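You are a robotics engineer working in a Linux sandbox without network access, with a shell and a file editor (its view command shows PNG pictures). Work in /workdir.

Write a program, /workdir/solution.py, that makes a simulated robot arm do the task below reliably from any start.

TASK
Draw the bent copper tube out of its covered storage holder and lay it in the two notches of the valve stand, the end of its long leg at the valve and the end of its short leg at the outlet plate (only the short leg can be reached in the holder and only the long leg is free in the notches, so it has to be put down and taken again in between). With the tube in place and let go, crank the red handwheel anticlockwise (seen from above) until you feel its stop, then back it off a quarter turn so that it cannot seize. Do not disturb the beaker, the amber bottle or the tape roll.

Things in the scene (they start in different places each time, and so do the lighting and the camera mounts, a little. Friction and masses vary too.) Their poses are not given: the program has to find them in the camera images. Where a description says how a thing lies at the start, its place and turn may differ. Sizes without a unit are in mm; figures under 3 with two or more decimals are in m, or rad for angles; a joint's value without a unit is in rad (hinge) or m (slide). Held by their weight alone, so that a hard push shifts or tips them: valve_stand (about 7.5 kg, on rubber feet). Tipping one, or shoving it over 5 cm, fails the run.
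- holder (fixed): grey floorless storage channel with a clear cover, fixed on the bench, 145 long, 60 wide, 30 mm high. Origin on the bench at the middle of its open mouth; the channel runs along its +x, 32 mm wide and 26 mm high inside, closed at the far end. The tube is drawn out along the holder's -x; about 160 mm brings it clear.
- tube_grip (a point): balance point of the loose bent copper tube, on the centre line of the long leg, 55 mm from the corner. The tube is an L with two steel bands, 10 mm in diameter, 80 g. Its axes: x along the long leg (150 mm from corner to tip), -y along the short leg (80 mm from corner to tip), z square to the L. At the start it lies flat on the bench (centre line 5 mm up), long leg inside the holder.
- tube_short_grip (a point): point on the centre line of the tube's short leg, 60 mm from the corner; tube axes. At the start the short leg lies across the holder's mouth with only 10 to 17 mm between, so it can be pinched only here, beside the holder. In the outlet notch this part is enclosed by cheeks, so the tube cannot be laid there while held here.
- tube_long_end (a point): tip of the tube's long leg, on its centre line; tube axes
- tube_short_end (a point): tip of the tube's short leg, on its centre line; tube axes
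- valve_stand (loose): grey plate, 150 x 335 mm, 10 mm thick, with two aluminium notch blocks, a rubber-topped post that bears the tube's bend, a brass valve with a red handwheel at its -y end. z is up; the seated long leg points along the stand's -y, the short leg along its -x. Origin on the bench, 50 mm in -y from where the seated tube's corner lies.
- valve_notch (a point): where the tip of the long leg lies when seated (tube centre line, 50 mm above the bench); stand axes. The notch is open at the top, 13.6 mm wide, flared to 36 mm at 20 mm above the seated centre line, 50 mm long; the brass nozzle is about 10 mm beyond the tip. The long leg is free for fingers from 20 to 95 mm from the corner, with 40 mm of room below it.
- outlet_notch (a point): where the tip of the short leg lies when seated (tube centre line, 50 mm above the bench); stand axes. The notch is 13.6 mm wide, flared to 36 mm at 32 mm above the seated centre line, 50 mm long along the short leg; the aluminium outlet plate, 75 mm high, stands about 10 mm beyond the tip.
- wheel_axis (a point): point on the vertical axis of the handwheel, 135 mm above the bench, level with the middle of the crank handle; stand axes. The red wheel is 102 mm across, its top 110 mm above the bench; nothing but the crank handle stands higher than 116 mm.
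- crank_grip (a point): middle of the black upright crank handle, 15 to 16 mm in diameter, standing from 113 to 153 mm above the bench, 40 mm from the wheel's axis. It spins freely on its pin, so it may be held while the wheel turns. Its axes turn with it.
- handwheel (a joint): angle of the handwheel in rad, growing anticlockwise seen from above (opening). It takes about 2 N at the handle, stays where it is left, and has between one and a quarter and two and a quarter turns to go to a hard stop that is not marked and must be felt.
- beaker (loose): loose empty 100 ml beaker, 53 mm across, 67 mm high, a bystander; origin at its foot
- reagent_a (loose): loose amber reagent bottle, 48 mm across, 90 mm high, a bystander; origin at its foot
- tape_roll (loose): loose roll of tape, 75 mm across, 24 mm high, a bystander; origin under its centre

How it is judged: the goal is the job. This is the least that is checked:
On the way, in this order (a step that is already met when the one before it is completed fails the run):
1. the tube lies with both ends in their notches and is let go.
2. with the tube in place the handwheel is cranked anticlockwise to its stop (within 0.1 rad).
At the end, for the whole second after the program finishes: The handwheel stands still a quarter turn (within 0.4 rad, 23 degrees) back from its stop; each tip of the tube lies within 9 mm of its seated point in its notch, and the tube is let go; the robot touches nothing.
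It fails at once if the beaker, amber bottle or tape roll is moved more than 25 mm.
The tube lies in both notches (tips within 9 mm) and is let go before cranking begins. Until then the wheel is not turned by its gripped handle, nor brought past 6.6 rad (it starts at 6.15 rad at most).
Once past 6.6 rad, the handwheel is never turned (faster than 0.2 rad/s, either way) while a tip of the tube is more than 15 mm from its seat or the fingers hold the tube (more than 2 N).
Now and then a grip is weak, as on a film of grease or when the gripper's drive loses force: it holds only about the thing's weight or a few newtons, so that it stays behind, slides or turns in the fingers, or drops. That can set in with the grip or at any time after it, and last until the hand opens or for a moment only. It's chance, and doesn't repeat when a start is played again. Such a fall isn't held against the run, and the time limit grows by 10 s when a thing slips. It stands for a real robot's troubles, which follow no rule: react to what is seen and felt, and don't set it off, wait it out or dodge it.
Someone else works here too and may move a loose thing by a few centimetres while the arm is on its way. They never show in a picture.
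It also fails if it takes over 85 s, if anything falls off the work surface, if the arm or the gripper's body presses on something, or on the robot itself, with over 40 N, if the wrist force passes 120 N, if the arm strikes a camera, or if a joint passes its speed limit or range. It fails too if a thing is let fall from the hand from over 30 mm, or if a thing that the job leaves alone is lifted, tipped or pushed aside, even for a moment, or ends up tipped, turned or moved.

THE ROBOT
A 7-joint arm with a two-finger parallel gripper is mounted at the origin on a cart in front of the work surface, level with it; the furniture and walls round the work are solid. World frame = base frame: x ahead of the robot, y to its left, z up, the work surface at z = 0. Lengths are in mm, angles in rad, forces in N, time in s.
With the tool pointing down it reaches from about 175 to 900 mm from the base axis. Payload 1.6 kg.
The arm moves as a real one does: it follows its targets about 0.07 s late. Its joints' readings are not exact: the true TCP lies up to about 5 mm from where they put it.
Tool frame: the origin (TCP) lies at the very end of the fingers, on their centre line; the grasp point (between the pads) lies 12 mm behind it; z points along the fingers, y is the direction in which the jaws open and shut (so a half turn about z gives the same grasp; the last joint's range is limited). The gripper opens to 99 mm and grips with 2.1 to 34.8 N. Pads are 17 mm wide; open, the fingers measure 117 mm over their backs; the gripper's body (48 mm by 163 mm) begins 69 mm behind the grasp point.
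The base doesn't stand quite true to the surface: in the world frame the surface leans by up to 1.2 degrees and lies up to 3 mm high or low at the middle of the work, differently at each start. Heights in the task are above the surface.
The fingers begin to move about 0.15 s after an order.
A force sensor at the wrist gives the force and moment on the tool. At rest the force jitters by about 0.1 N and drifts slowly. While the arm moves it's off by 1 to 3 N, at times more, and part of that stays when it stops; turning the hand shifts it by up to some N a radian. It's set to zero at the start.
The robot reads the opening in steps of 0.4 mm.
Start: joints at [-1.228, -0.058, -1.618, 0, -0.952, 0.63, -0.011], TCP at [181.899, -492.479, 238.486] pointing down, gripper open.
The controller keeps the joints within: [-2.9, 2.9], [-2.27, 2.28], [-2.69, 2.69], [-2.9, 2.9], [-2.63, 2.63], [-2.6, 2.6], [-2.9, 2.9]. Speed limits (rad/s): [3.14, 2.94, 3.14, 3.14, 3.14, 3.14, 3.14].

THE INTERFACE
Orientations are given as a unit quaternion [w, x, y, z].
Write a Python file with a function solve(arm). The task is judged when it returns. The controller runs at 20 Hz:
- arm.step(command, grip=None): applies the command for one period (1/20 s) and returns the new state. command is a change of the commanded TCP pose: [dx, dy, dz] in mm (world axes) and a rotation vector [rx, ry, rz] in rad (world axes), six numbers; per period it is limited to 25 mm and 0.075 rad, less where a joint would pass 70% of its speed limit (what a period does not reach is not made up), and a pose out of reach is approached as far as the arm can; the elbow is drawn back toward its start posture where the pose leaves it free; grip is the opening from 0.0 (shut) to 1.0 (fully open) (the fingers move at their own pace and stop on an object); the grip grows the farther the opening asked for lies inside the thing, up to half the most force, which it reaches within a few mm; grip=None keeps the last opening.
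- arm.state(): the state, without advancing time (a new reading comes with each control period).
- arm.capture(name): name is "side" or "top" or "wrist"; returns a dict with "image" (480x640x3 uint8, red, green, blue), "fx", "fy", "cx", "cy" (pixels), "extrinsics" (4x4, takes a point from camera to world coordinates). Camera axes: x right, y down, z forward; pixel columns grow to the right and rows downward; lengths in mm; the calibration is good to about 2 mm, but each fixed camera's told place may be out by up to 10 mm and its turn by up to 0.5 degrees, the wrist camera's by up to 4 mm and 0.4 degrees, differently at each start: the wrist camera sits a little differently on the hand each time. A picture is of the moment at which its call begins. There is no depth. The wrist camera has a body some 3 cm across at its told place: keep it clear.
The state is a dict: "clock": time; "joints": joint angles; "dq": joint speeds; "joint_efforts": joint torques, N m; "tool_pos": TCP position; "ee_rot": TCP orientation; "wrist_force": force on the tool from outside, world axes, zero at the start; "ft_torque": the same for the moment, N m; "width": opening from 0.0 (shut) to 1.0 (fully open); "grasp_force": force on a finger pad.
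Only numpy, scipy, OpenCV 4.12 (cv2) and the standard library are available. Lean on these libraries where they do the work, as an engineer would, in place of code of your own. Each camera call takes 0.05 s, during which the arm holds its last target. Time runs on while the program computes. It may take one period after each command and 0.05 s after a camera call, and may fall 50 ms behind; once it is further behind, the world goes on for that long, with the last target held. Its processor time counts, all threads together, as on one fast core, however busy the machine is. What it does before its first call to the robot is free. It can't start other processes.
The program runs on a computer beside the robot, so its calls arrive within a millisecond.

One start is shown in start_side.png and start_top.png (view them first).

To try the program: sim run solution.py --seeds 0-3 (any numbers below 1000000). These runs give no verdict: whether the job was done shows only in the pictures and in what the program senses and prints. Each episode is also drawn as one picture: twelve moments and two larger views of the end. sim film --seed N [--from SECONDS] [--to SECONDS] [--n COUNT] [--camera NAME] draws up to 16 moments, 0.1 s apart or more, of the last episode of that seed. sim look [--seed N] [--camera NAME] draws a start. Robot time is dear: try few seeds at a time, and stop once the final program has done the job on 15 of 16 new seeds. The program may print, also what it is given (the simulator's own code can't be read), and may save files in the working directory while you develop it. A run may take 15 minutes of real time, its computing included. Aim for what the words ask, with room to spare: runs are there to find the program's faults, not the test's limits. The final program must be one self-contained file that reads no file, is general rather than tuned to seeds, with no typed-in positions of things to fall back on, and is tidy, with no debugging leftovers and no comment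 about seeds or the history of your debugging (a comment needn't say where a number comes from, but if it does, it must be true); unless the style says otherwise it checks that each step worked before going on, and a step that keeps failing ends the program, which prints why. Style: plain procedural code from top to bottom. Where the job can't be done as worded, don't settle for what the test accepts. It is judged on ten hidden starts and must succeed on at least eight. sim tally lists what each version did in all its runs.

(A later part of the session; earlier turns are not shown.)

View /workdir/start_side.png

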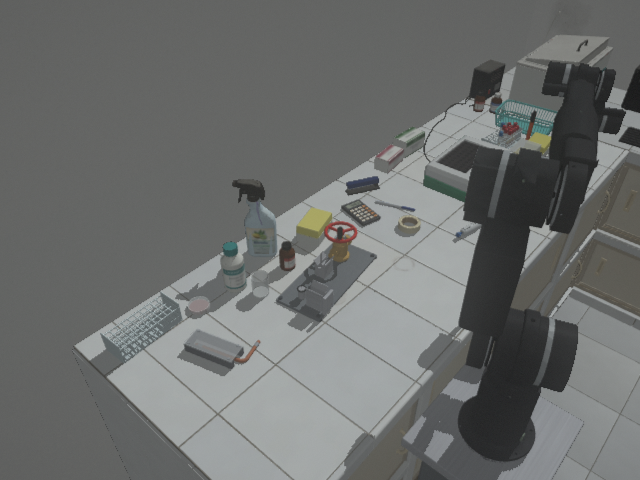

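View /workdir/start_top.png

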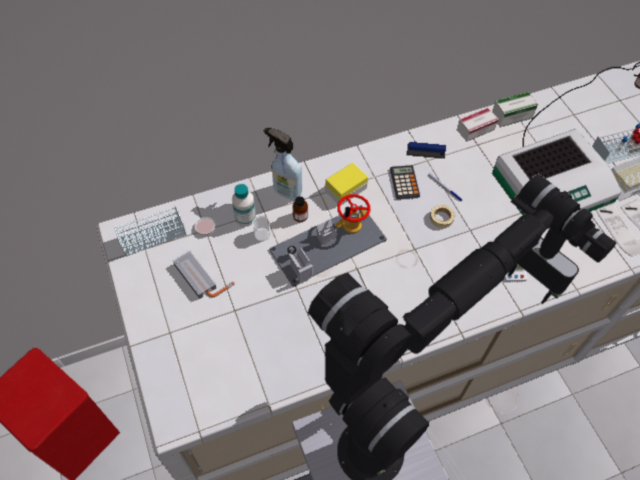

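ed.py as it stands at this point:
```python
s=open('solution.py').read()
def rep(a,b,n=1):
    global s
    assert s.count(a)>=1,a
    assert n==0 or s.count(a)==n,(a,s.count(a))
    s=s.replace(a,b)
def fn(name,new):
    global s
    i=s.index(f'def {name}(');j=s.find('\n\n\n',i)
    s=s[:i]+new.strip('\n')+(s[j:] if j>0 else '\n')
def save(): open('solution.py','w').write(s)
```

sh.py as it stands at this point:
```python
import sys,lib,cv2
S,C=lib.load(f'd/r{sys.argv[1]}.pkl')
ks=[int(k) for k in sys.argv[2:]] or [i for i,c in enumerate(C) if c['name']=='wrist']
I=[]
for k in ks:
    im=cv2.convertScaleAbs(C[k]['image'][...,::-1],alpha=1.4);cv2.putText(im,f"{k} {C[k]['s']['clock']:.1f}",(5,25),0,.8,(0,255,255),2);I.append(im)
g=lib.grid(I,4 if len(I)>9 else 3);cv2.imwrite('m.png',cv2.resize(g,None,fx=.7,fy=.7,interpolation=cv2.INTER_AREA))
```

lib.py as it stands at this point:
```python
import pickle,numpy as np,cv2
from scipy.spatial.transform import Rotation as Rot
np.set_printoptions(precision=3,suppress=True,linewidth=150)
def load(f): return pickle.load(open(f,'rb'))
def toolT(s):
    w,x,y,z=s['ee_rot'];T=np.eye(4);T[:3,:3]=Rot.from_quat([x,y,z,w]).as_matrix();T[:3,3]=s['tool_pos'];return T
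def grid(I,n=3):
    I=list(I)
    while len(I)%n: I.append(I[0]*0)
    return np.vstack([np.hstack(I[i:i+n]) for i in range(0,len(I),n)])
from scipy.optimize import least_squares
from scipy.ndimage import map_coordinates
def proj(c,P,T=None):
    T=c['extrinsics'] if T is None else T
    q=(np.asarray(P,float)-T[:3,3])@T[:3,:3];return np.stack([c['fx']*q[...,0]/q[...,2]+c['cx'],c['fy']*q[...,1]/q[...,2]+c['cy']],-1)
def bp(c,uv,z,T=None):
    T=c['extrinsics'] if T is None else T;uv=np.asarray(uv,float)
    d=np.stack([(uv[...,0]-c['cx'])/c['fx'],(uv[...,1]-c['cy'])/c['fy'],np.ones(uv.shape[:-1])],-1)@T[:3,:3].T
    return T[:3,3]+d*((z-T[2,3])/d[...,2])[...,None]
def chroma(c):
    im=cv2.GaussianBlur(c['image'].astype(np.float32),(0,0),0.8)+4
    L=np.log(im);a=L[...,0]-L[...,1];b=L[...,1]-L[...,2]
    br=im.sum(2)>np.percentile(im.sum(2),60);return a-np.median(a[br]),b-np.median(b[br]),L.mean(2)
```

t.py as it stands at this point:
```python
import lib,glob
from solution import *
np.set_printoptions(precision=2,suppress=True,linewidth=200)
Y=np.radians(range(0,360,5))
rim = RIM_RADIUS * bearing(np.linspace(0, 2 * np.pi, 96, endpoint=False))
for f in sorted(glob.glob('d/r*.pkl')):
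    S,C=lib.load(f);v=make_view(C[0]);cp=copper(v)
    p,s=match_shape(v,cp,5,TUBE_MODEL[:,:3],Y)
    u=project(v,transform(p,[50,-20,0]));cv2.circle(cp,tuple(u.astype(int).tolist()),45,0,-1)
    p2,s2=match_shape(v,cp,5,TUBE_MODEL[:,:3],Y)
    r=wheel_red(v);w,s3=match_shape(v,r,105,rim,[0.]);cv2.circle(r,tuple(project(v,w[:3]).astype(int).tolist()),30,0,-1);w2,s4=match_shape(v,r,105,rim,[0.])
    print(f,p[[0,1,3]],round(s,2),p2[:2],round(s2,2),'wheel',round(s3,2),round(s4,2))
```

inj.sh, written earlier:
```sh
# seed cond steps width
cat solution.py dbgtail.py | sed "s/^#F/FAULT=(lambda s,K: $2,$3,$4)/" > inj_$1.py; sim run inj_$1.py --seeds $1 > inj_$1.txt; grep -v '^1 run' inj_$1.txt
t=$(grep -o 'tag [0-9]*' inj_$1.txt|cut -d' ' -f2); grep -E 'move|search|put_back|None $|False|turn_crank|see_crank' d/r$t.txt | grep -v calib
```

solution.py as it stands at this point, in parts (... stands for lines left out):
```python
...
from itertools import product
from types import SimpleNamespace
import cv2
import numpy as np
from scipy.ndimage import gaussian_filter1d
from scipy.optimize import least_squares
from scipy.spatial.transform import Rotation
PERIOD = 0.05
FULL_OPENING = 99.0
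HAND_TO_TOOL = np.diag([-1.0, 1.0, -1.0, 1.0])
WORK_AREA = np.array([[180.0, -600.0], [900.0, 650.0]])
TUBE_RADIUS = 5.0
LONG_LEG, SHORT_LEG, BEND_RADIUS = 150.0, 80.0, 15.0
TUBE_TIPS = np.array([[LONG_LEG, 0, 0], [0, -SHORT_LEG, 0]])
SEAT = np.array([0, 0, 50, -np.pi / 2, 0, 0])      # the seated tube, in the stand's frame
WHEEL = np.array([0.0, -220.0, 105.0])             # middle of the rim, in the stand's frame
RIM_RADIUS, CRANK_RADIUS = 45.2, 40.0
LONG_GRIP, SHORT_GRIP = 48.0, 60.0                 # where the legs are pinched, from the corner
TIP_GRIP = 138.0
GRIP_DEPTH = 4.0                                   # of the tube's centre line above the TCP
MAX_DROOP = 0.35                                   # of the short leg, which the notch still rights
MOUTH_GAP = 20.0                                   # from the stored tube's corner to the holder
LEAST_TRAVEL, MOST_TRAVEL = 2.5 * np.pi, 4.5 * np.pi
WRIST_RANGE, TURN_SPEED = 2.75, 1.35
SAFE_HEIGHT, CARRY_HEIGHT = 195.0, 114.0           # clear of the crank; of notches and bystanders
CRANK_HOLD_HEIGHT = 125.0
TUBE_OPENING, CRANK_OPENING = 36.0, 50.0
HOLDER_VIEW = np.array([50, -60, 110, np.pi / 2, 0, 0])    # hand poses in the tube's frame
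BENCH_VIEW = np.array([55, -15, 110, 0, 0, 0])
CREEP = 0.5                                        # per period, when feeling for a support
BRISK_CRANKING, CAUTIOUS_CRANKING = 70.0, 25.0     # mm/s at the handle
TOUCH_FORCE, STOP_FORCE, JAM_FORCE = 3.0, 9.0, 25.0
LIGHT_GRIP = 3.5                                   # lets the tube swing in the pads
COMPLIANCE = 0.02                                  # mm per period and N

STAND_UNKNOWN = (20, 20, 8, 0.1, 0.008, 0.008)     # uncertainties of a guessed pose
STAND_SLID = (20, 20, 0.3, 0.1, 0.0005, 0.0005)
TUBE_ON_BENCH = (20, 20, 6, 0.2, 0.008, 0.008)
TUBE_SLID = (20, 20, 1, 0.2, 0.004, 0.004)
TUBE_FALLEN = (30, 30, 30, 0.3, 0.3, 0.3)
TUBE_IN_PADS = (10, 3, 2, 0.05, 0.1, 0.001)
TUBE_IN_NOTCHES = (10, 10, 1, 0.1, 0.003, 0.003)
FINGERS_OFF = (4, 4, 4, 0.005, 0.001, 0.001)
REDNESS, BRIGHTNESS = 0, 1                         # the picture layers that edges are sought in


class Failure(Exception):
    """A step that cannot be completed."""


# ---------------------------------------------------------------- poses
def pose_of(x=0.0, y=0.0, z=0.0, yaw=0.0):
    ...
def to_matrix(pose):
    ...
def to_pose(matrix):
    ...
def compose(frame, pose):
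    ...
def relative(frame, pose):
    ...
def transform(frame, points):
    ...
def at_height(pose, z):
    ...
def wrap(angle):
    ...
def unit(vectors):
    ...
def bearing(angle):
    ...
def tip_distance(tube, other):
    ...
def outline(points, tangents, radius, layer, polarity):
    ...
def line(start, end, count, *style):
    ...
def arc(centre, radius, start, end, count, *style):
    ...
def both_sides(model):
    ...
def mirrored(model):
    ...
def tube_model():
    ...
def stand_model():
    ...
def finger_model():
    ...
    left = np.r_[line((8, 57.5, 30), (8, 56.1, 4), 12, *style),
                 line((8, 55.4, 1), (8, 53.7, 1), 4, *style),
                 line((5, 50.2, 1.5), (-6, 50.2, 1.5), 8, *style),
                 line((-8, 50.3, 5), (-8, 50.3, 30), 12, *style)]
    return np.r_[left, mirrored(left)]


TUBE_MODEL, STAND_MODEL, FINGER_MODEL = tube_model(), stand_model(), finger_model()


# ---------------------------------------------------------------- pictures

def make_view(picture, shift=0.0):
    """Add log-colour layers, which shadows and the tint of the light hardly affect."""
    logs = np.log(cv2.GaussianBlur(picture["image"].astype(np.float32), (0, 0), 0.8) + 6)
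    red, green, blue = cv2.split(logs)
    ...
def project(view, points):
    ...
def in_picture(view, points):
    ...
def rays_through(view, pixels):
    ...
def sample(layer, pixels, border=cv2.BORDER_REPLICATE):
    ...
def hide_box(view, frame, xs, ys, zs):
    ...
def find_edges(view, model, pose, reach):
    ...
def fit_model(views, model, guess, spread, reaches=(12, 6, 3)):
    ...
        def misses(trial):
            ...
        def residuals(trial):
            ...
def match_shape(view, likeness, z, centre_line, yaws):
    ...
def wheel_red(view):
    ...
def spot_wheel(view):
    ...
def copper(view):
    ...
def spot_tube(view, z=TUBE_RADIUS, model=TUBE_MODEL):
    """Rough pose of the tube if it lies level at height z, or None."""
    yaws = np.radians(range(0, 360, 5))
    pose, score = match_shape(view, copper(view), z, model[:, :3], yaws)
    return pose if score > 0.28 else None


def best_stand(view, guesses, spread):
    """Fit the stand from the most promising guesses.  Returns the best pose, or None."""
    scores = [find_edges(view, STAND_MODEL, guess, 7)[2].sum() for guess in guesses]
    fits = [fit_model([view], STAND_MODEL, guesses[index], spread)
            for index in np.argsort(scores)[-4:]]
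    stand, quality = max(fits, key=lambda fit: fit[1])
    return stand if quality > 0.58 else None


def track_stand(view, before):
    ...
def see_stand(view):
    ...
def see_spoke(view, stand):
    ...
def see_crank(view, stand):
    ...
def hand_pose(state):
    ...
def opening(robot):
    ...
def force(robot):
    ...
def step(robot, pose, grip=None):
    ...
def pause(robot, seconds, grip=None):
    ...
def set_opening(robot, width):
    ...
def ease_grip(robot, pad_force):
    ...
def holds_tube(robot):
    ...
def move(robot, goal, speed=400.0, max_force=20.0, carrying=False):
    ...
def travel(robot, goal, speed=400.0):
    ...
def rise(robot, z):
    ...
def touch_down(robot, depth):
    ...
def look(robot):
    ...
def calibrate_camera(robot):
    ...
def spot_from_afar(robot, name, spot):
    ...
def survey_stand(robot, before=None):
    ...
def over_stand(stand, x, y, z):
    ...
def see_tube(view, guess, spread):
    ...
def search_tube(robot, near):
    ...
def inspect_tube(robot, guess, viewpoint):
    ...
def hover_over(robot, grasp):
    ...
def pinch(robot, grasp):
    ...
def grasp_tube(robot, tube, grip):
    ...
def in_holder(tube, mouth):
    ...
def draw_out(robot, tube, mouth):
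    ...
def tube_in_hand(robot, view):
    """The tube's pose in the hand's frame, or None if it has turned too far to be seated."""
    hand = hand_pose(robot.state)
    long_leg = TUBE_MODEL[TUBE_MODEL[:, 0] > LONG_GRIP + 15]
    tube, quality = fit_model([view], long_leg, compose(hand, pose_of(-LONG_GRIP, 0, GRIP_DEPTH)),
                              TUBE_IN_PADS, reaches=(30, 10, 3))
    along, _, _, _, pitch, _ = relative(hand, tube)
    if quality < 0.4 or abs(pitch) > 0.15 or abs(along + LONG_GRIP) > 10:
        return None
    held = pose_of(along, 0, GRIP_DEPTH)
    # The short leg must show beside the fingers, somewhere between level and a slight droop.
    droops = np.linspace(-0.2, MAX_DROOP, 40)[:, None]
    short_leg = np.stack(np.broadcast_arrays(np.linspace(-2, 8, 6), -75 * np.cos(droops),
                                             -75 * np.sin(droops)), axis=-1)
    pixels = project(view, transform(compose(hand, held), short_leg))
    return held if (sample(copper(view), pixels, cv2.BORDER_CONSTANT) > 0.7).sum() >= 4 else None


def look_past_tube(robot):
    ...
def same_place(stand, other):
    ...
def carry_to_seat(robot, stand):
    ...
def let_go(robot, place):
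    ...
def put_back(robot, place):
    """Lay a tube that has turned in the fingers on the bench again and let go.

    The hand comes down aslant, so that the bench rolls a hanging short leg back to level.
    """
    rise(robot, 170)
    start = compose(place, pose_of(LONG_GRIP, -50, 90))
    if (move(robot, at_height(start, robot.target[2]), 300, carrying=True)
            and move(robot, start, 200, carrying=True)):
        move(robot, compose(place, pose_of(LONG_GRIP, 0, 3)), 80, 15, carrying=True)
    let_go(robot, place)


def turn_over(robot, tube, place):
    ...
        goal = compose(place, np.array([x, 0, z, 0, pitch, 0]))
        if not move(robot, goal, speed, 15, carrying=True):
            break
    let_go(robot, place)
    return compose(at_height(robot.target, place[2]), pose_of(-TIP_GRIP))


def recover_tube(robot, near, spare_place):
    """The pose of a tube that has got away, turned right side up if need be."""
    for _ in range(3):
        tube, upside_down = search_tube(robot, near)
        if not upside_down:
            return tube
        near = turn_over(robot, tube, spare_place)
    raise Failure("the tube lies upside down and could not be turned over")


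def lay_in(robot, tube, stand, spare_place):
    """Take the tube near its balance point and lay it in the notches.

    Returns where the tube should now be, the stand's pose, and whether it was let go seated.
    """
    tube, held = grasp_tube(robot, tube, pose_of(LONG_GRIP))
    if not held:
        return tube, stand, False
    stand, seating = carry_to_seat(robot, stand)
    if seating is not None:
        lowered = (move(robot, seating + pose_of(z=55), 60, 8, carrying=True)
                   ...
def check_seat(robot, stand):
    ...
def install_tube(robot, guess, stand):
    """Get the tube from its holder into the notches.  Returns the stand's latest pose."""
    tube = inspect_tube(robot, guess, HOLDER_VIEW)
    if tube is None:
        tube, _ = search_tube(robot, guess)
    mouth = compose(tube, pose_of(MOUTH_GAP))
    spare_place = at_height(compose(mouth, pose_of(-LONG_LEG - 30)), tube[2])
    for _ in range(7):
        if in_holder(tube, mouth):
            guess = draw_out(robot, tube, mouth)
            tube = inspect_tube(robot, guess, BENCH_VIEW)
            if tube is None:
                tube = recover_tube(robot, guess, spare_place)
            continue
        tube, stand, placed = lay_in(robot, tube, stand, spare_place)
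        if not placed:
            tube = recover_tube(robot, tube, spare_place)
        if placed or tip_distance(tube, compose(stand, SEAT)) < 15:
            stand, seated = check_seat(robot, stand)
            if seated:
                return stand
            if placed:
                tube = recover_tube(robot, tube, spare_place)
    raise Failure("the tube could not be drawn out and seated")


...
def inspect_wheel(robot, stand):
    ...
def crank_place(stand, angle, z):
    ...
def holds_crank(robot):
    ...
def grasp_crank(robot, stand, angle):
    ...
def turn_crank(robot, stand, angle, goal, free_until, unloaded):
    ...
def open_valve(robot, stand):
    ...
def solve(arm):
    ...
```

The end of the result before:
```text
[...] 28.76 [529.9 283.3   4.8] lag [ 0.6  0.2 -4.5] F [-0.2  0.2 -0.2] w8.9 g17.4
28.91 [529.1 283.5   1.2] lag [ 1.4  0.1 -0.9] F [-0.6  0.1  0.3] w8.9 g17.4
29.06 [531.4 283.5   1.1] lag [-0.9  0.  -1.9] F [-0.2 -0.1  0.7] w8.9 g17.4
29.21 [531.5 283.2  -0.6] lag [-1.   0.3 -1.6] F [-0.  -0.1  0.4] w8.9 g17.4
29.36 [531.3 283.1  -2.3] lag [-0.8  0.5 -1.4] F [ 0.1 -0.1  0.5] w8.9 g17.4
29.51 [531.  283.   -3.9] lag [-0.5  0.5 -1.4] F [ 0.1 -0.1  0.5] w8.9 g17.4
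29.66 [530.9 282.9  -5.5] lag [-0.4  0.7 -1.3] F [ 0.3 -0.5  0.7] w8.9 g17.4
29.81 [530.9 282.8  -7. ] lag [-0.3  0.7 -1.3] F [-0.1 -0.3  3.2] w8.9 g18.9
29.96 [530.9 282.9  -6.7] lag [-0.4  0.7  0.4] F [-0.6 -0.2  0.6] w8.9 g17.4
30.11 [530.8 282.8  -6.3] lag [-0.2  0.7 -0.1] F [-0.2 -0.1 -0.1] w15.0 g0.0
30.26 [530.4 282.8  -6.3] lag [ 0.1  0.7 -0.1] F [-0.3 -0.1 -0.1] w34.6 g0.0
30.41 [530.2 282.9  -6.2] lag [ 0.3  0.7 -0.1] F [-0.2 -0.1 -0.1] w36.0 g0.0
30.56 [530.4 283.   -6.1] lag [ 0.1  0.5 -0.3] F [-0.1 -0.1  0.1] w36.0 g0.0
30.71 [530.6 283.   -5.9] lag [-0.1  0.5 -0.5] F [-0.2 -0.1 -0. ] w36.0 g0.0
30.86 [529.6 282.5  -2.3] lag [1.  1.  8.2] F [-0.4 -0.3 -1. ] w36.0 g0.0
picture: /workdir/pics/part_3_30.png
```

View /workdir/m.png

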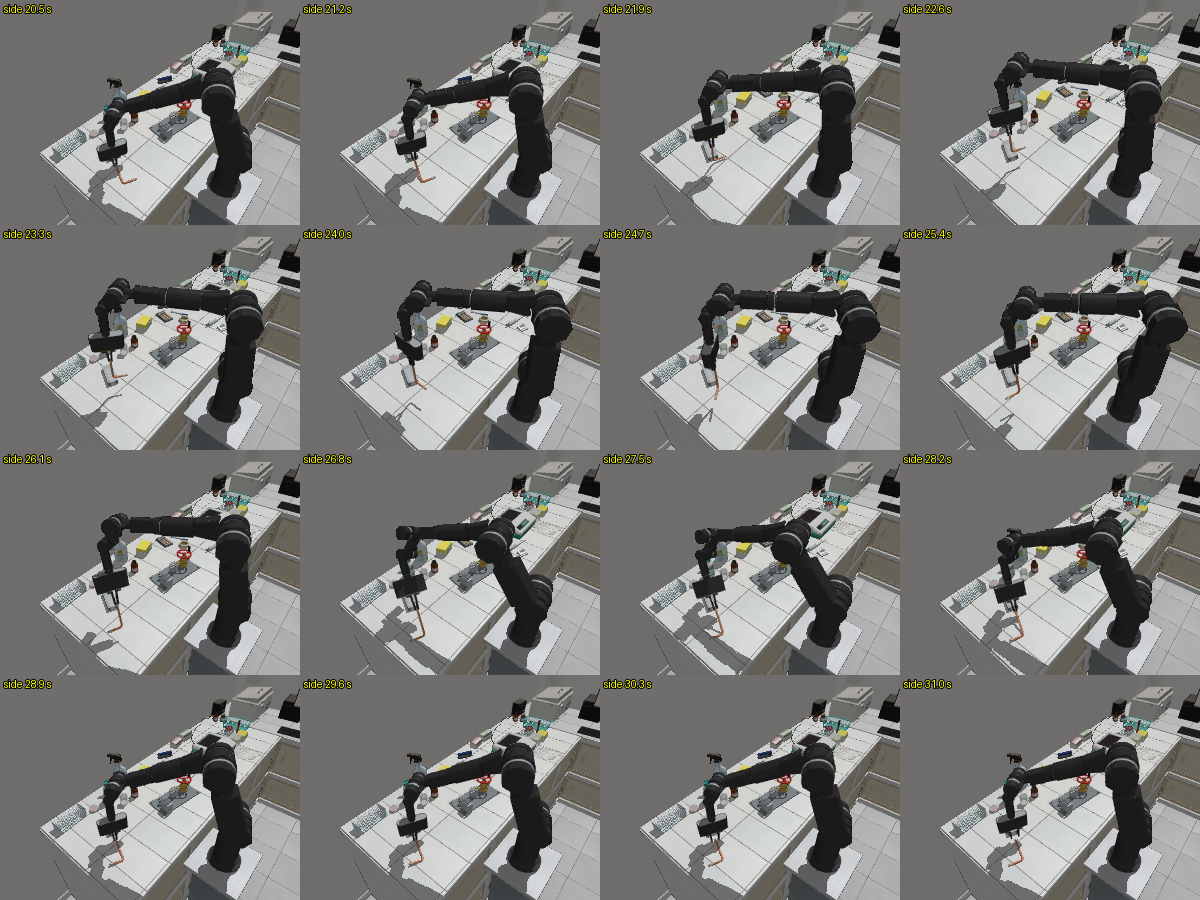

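```bash
cd /workdir; cat > e8.py <<'E'
from ed import *
fn('in_holder','''
def in_holder(tube, mouth):
    """Whether the long tip is in the channel, or too near its mouth to be lifted."""
    x, y, _, yaw, _, _ = relative(mouth, compose(tube, pose_of(LONG_LEG)))
    return -12 < x < LONG_LEG + 20 and abs(y) < 35 and abs(yaw) < 0.6
''')
save()
E
python3 e8.py
(bash inj.sh 31 "K['grips']==2 and K['held']==25" 24 9.22 > a1; bash inj.sh 30 "K['grips']==2 and K['held']==25" 14 9.95 >a4) &
bash inj.sh 32 "K['grips']==2 and K['held']>40 and abs(s['dq']).max()<0.05 and s['tool_pos'][1]<100" 6 20 > a2 &
bash inj.sh 33 "K['grips']==3 and K['held']>150 and np.linalg.norm(s['wrist_force'][:2])>5.5 and abs(s['dq']).max()<0.02" 14 24 > a3 &
wait; cat a1 a2 a3 a4
```

```text
seed 31: ran (40.95 s, 0.55 s of it while the program computed)
  peaks (forces smoothed over 0.04 s; joint_speed as a share of its limit): {'wrist_N': 13.21, 'joint_speed': 0.41}; upsets: ['valve_stand was moved 18 mm at 3.4 s']
  printed:
    Done: the tube is seated and the valve is open, a quarter turn off its stop.
    tag 60077 T 39.65
seed 31 drawn, picture: /workdir/pics/film_36_31.png
17.30 move INJECT [448.8  205.8  112.09]
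24.80 see_crank 3.674 
35.70 turn_crank 14.023 stop 
37.25 turn_crank 12.427 goal 
38.85 see_crank 6.117 
seed 32: ran (29.24 s, 2.89 s of it while the program computed)
  peaks (forces smoothed over 0.04 s; joint_speed as a share of its limit): {'wrist_N': 10.5, 'joint_speed': 0.41}
  printed:
    Stopped: the tube is lost.
    tag 64066 T 27.9417
seed 32 drawn, picture: /workdir/pics/film_34_32.png
19.15 move INJECT [ 444.1  -152.55  113.15]
19.75 move False at [ 492.72 -179.42  114.56] F [ 0.62 -0.82 -0.09] w 1.8
seed 33: ran (47.86 s, 0.61 s of it while the program computed)
  peaks (forces smoothed over 0.04 s; joint_speed as a share of its limit): {'wrist_N': 13.76, 'joint_speed': 0.43}; upsets: ['valve_stand was moved 18 mm at 3.8 s']
  printed:
    Done: the tube is seated and the valve is open, a quarter turn off its stop.
    tag 68959 T 46.5583
seed 33 drawn, picture: /workdir/pics/film_35_33.png
24.81 see_crank 1.004 
39.81 turn_crank 14.009 stop 
39.81 move INJECT [ 594.24 -133.02  123.28]
40.01 turn_crank 13.988 regrip 
41.21 see_crank 1.431 
44.16 turn_crank 12.427 goal 
45.76 see_crank 6.126 
seed 30: ran (70.85 s, 2.45 s of it while the program computed)
  peaks (forces smoothed over 0.04 s; joint_speed as a share of its limit): {'wrist_N': 13.08, 'joint_speed': 0.49}
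  printed:
    Done: the tube is seated and the valve is open, a quarter turn off its stop.
    tag 60136 T 69.5
seed 30 drawn, picture: /workdir/pics/film_37_30.png
17.02 move INJECT [449.18 312.59 109.62]
17.93 move False at [453.98  99.25 111.43] F [-0.05  0.94  0.3 ] w 1.8
21.43 search_tube [414.4  171.76  -4.28   5.91  -0.02  -0.01] True 
39.23 turn_over [406.67 344.37  -1.89  -0.46   0.     0.  ] 
43.20 search_tube [400.89 347.85  -6.41   5.82  -0.03  -0.01] False 
56.00 see_crank 4.564 
65.55 turn_crank 14.012 stop 
67.10 turn_crank 12.427 goal 
68.70 see_crank 6.126
```

```bash
cd /workdir; awk '$1>19' d/r64066.txt; grep -E 'tube_in_hand|touch' d/r60077.txt; python3 sh.py 64066 9 10 11 12 13 14 15; python3 -m py_compile solution.py && wc -l solution.py
```

View /workdir/m.png

```text
19.15 move INJECT [ 444.1  -152.55  113.15]
19.35 fit_model [ 442.22 -104.11  117.18   -1.53   -0.     -0.  ] 1.0 n=45 pic9
19.35 tube_in_hand [-48.35   0.     4.     0.     0.     0.  ] 
19.35 fit_model [ 497.65 -135.67   -0.15    0.05   -0.01    0.  ] 0.974 n=252 pic9
19.75 move False at [ 492.72 -179.42  114.56] F [ 0.62 -0.82 -0.09] w 1.8
22.43 fit_model [ 459.59 -231.58   89.79    1.62    0.07   -0.52] 0.173 n=121 pic11
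22.54 fit_model [450.53 -59.3   76.45   4.76  -0.1    0.77] 0.168 n=121 pic11
22.65 fit_model [451.72 -81.49  84.04   4.76  -0.01  -0.08] 0.314 n=121 pic11
22.76 fit_model [451.76 -81.55  83.82   4.76  -0.01  -0.1 ] 0.314 n=121 pic11
22.88 fit_model [ 465.6  -186.81   27.04    1.63    0.05    0.62] 0.143 n=121 pic11
23.00 fit_model [ 459.3  -227.87   92.04    1.62    0.11    0.79] 0.184 n=121 pic11
23.10 fit_model [451.57 -82.01  82.62   4.77  -0.03   0.65] 0.316 n=121 pic11
23.19 fit_model [451.55 -81.98  82.74   4.77  -0.03   0.65] 0.306 n=121 pic11
24.95 fit_model [450.76 -59.95  79.84   4.76  -0.05   1.48] 0.286 n=121 pic13
25.07 fit_model [450.67 -59.35  79.62   4.76  -0.06   0.12] 0.153 n=121 pic13
25.18 fit_model [451.72 -82.36  83.54   4.76  -0.02   0.07] 0.271 n=121 pic13
25.28 fit_model [451.7  -82.37  83.58   4.76  -0.02   0.07] 0.268 n=121 pic13
25.35 fit_model [ 457.38 -212.26   90.08    1.61    0.09    0.76] 0.092 n=121 pic13
25.44 fit_model [ 458.89 -234.2    86.41    1.62    0.01   -0.15] 0.194 n=121 pic13
25.54 fit_model [ 459.18 -235.1    85.53    1.62   -0.      0.09] 0.204 n=121 pic13
25.62 fit_model [451.31 -82.17  85.14   4.76  -0.01   0.24] 0.292 n=121 pic13
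27.22 fit_model [455.53 -89.04  66.26   4.71  -0.26   0.9 ] 0.184 n=121 pic15
27.32 fit_model [ 458.35 -229.36   90.65    1.61    0.08   -1.16] 0.224 n=121 pic15
27.40 fit_model [451.65 -82.43  84.08   4.76  -0.02   0.13] 0.276 n=121 pic15
27.49 fit_model [451.67 -82.44  83.97   4.76  -0.02   0.11] 0.276 n=121 pic15
27.61 fit_model [450.55 -59.43  80.21   4.76  -0.06  -0.05] 0.149 n=121 pic15
27.73 fit_model [450.58 -65.43  64.25   4.76  -0.26  -0.78] 0.143 n=121 pic15
27.84 fit_model [ 459.23 -235.25   85.54    1.62   -0.      0.16] 0.184 n=121 pic15
27.94 fit_model [451.25 -82.32  85.37   4.76  -0.     0.29] 0.302 n=121 pic15
7.55 touch_down True at [526.23 114.34  -0.47] F [-3.14 -0.74  8.83] w 36.0
10.50 touch_down True at [380.23 180.07  -1.81] F [-2.54 -1.62  9.63] w 9.3
15.70 touch_down True at [447.86 216.04  -1.14] F [-3.1  -1.21  9.9 ] w 36.0
17.10 tube_in_hand [-48.31   0.     4.     0.     0.     0.  ] 
18.70 tube_in_hand [-48.35   0.     4.     0.     0.     0.  ] 
19.50 tube_in_hand [-48.34   0.     4.     0.     0.     0.  ] 
21.65 touch_down True at [552.94 -52.21  44.86] F [-2.08  0.45  8.2 ] w 9.3
953 solution.py
```

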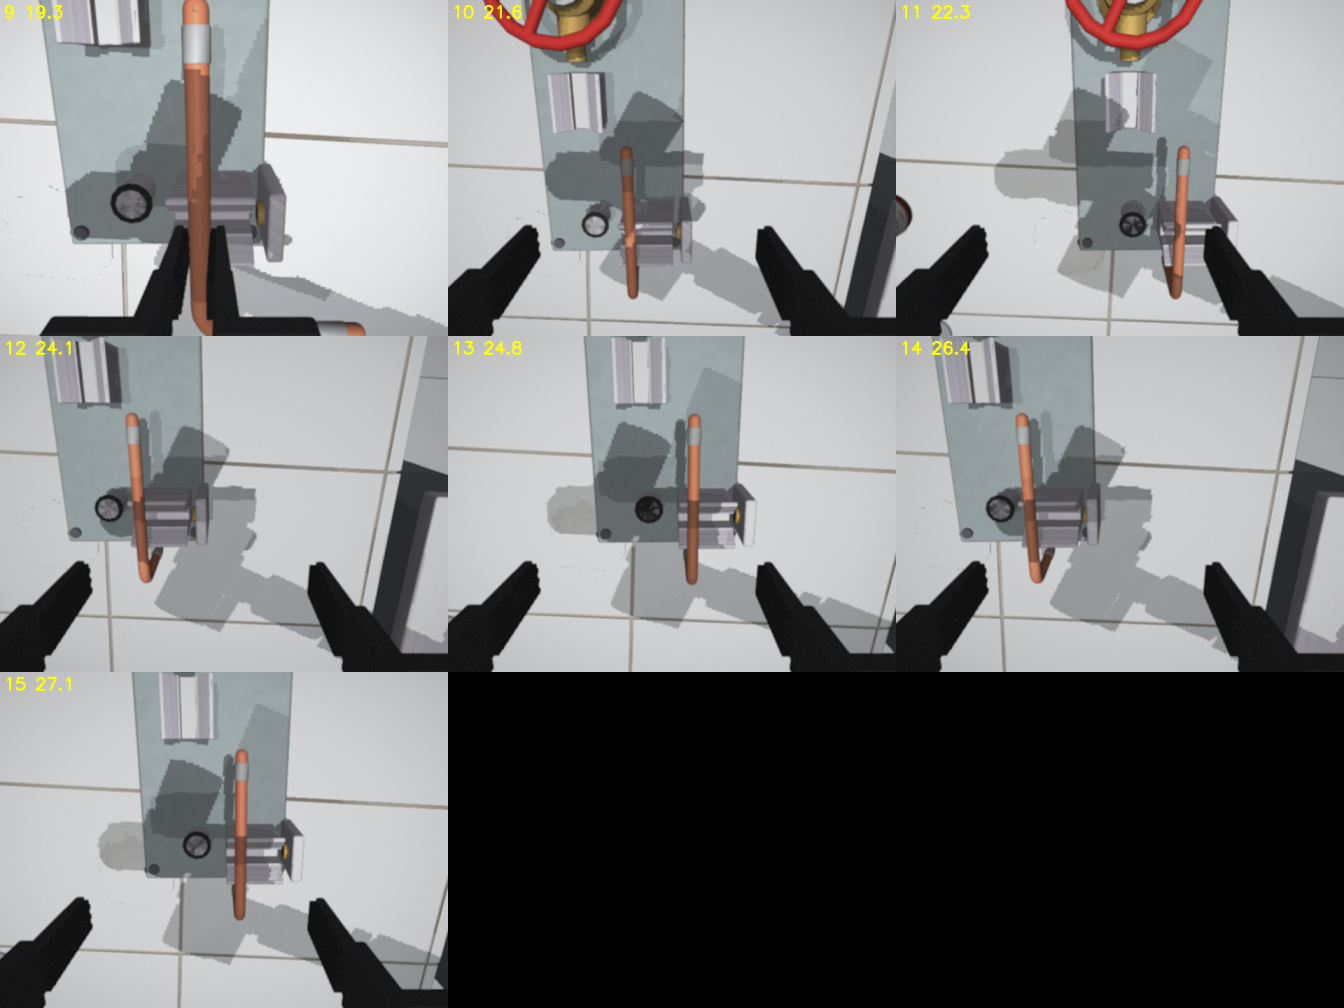

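```bash
cd /workdir; cat > e9.py <<'E'
from ed import *
fn('search_tube','''
def see_fallen_tube(views):
    """The pose of a tube that may lie anyhow, and its posture; or None twice.

    The posture is "upright", "upside down" (the pose is then its mirror image's) or
    "askew" (leaning on something, so that only its long leg may be known).
    """
    fits = []
    for posture, model in (("upright", TUBE_MODEL), ("upside down", mirrored(TUBE_MODEL))):
        for view, z in zip(views * 2, (5, 25, 45, 70)):
            guess = spot_tube(view, z, model)
            if guess is not None:
                fits.append((*fit_model(views, model, guess, TUBE_FALLEN, WIDE_SEARCH), posture))
    if not fits:
        return None, None
    tube, quality, posture = max(fits, key=lambda fit: fit[1])
    if quality > 0.55:
        return tube, posture if np.abs(tube[4:]).max() < 0.25 else "askew"
    guesses = [compose(tube * [1, 1, 1, 1, 1, 0], pose_of(corner + slide, yaw=yaw))
               for corner, yaw in ((0, 0), (LONG_LEG, np.pi)) for slide in (-25, 0, 25)]
    fits = [fit_model(views, LONG_LEG_MODEL, guess, LONG_LEG_FALLEN, WIDE_SEARCH)
            for guess in guesses]
    tube, quality = max(fits, key=lambda fit: fit[1])
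    return (tube, "askew") if quality > 0.5 else (None, None)


def search_tube(robot, near):
    """Find a lost tube from two viewpoints.  Returns its pose and posture."""
    set_opening(robot, TUBE_OPENING)
    rise(robot, SAFE_HEIGHT)
    pause(robot, PERIOD, 1.0)
    for _ in range(3):
        middle = transform(near, (LONG_GRIP, -20, 0))
        above = pose_of(middle[0], middle[1], SAFE_HEIGHT + 30, robot.target[3])
        views = []
        for side in (-45, 45):
            travel(robot, compose(above, pose_of(35, side)))
            views.append(look(robot))
        near, posture = see_fallen_tube(views)
        if near is None:
            near = spot_from_afar(robot, "tube", spot_fallen_tube)
            continue
        both_legs = transform(near, [(0, -50, 0), (0, 50, 0), (110, 0, 0)])
        if all(in_picture(view, both_legs).all() for view in views):
            return near, posture
    raise Failure("the tube is lost")
''')
rep('''def best_stand(''','''def spot_fallen_tube(view):
    """Rough pose of the tube or of its mirror image, or None."""
    tube = spot_tube(view)
    return tube if tube is not None else spot_tube(view, model=mirrored(TUBE_MODEL))


def best_stand(''')
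rep('''TUBE_IN_PADS =''','''LONG_LEG_FALLEN = (30, 30, 30, 0.3, 0.3, 0.001)
TUBE_IN_PADS =''')
rep('''FINGERS_OFF = (4, 4, 4, 0.005, 0.001, 0.001)
''','''FINGERS_OFF = (4, 4, 4, 0.005, 0.001, 0.001)
WIDE_SEARCH = (28, 14, 7, 3)                       # pixels within which edges are sought, by pass
''')
rep('''stand_model(), finger_model()
''','''stand_model(), finger_model()
LONG_LEG_MODEL = TUBE_MODEL[TUBE_MODEL[:, 0] > LONG_GRIP + 15]
''')
rep('''    long_leg = TUBE_MODEL[TUBE_MODEL[:, 0] > LONG_GRIP + 15]
    tube, quality = fit_model([view], long_leg, compose(hand, pose_of(-LONG_GRIP, 0, GRIP_DEPTH)),
                              TUBE_IN_PADS, reaches=(30, 10, 3))
''','''    expected = compose(hand, pose_of(-LONG_GRIP, 0, GRIP_DEPTH))
    tube, quality = fit_model([view], LONG_LEG_MODEL, expected, TUBE_IN_PADS, WIDE_SEARCH)
''')
fn('recover_tube','''
def recover_tube(robot, near, spare_place):
    """The pose of a tube that has got away, once it lies level and right side up."""
    for _ in range(4):
        tube, posture = search_tube(robot, near)
        if posture == "upright":
            return tube
        if posture == "upside down":
            near = turn_over(robot, tube, spare_place)
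            continue
        grasp = pose_of(*transform(tube, (LONG_GRIP, 0, 0)), tube[3])
        if hover_over(robot, grasp) and pinch(robot, grasp):
            put_back(robot, spare_place)
        near = compose(robot.target, pose_of(-LONG_GRIP))
    raise Failure("the tube could not be laid level and right side up")
''')
rep('''    rise(robot, 170)
    start =''','''    move(robot, at_height(robot.target, max(robot.target[2], 180)), 200, carrying=True)
    start =''')
rep('"""Lay a tube that has turned in the fingers on the bench again and let go.','"""Lay a tube that is askew in the fingers on the bench again and let go.')
save()
E
python3 e9.py; cat > t.py <<'E'
import lib
from solution import *
np.set_printoptions(precision=2,suppress=True)
S,C=lib.load('d/r64066.pkl');L=open('d/r64066.txt').read().split('\n')
off=np.array([l for l in L if 'calib' in l][0].split('[')[1].strip(']').split(),float)
def V(c):
    class A:
        def capture(s,n): return c
        def step(s,*a): return c['s']
    return look(SimpleNamespace(arm=A(),state=c['s'],target=hand_pose(c['s']),camera_offset=off))
for k in (10,12,14): print(see_fallen_tube([V(C[k]),V(C[k+1])]))
E
python3 t.py
bash inj.sh 32 "K['grips']==2 and K['held']>40 and abs(s['dq']).max()<0.05 and s['tool_pos'][1]<100" 6 20 > a2 &
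bash inj.sh 34 "K['grips']==2 and K['held']>30 and abs(s['dq']).max()<0.05 and s['tool_pos'][1]<120 and K.setdefault('t',s['clock'])<s['clock']+9" 8 20 > a3 &
bash inj.sh 35 "K['grips']==2 and K['held']==25" 10 9.33 > a1 &
wait; cat a1 a2 a3
```

```text
(array([451.67, -81.73,  84.09,  -1.52,  -0.01,  -0.  ]), 'askew')
(array([451.37, -82.33,  84.13,  -1.52,  -0.02,  -0.  ]), 'askew')
(array([451.26, -82.42,  85.53,  -1.52,  -0.  ,  -0.  ]), 'askew')
seed 35: ran (39.52 s, 0.57 s of it while the program computed)
  peaks (forces smoothed over 0.04 s; joint_speed as a share of its limit): {'wrist_N': 13.02, 'joint_speed': 0.41}; upsets: ['valve_stand was moved 22 mm at 2.8 s']
  printed:
    Done: the tube is seated and the valve is open, a quarter turn off its stop.
    tag 66210 T 38.1583
seed 35 drawn, picture: /workdir/pics/film_38_35.png
16.81 move INJECT [352.26 319.5  112.42]
25.21 see_crank 4.904 
34.21 turn_crank 14.013 stop 
35.76 turn_crank 12.427 goal 
37.36 see_crank 6.117 
seed 32: ran (32.02 s, 1.47 s of it while the program computed)
  peaks (forces smoothed over 0.04 s; joint_speed as a share of its limit): {'wrist_N': 22.1, 'joint_speed': 0.41}
  printed:
    Stopped: the tube cannot be put down.
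    tag 64066 T 30.7167
seed 32 drawn, picture: /workdir/pics/film_40_32.png
19.22 move INJECT [ 444.13 -152.53  113.2 ]
19.82 move False at [ 492.68 -179.46  114.53] F [-0.53 -0.85  0.23] w 1.8
23.32 search_tube [447.19 -82.34  84.23  -1.42  -0.02   0.  ] askew 
26.07 touch_down False at [ 454.34 -130.19   78.1 ] F [-0.06 -0.08  0.23] w 36.0
30.72 move False at [391.23 310.44  38.06] F [-3.66  4.57 20.92] w 9.6
seed 34: ran (85.45 s, 3.25 s of it while the program computed)
  peaks (forces smoothed over 0.04 s; joint_speed as a share of its limit): {'wrist_N': 13.01, 'joint_speed': 0.45}
  printed:
    Done: the tube is seated and the valve is open, a quarter turn off its stop.
    tag 66710 T 84.0917
seed 34 drawn, picture: /workdir/pics/film_39_34.png
18.66 move INJECT [447.11 -96.25 110.36]
19.36 move False at [ 498.17 -131.7   108.56] F [ 0.5   0.01 -0.13] w 1.8
22.81 search_tube [431.8  -43.68  72.53   5.1   -0.12  -0.44] askew 
31.86 put_back None 
35.55 search_tube [409.1  302.01   2.42   6.2   -0.01  -0.01] upside down 
52.70 turn_over [411.25 302.4    0.41  -0.08   0.     0.  ] 
56.79 search_tube [401.54 302.61   1.52   6.19  -0.01  -0.01] upright 
69.59 see_crank 3.927 
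80.14 turn_crank 14.006 stop 
81.69 turn_crank 12.427 goal 
83.29 see_crank 6.117
```

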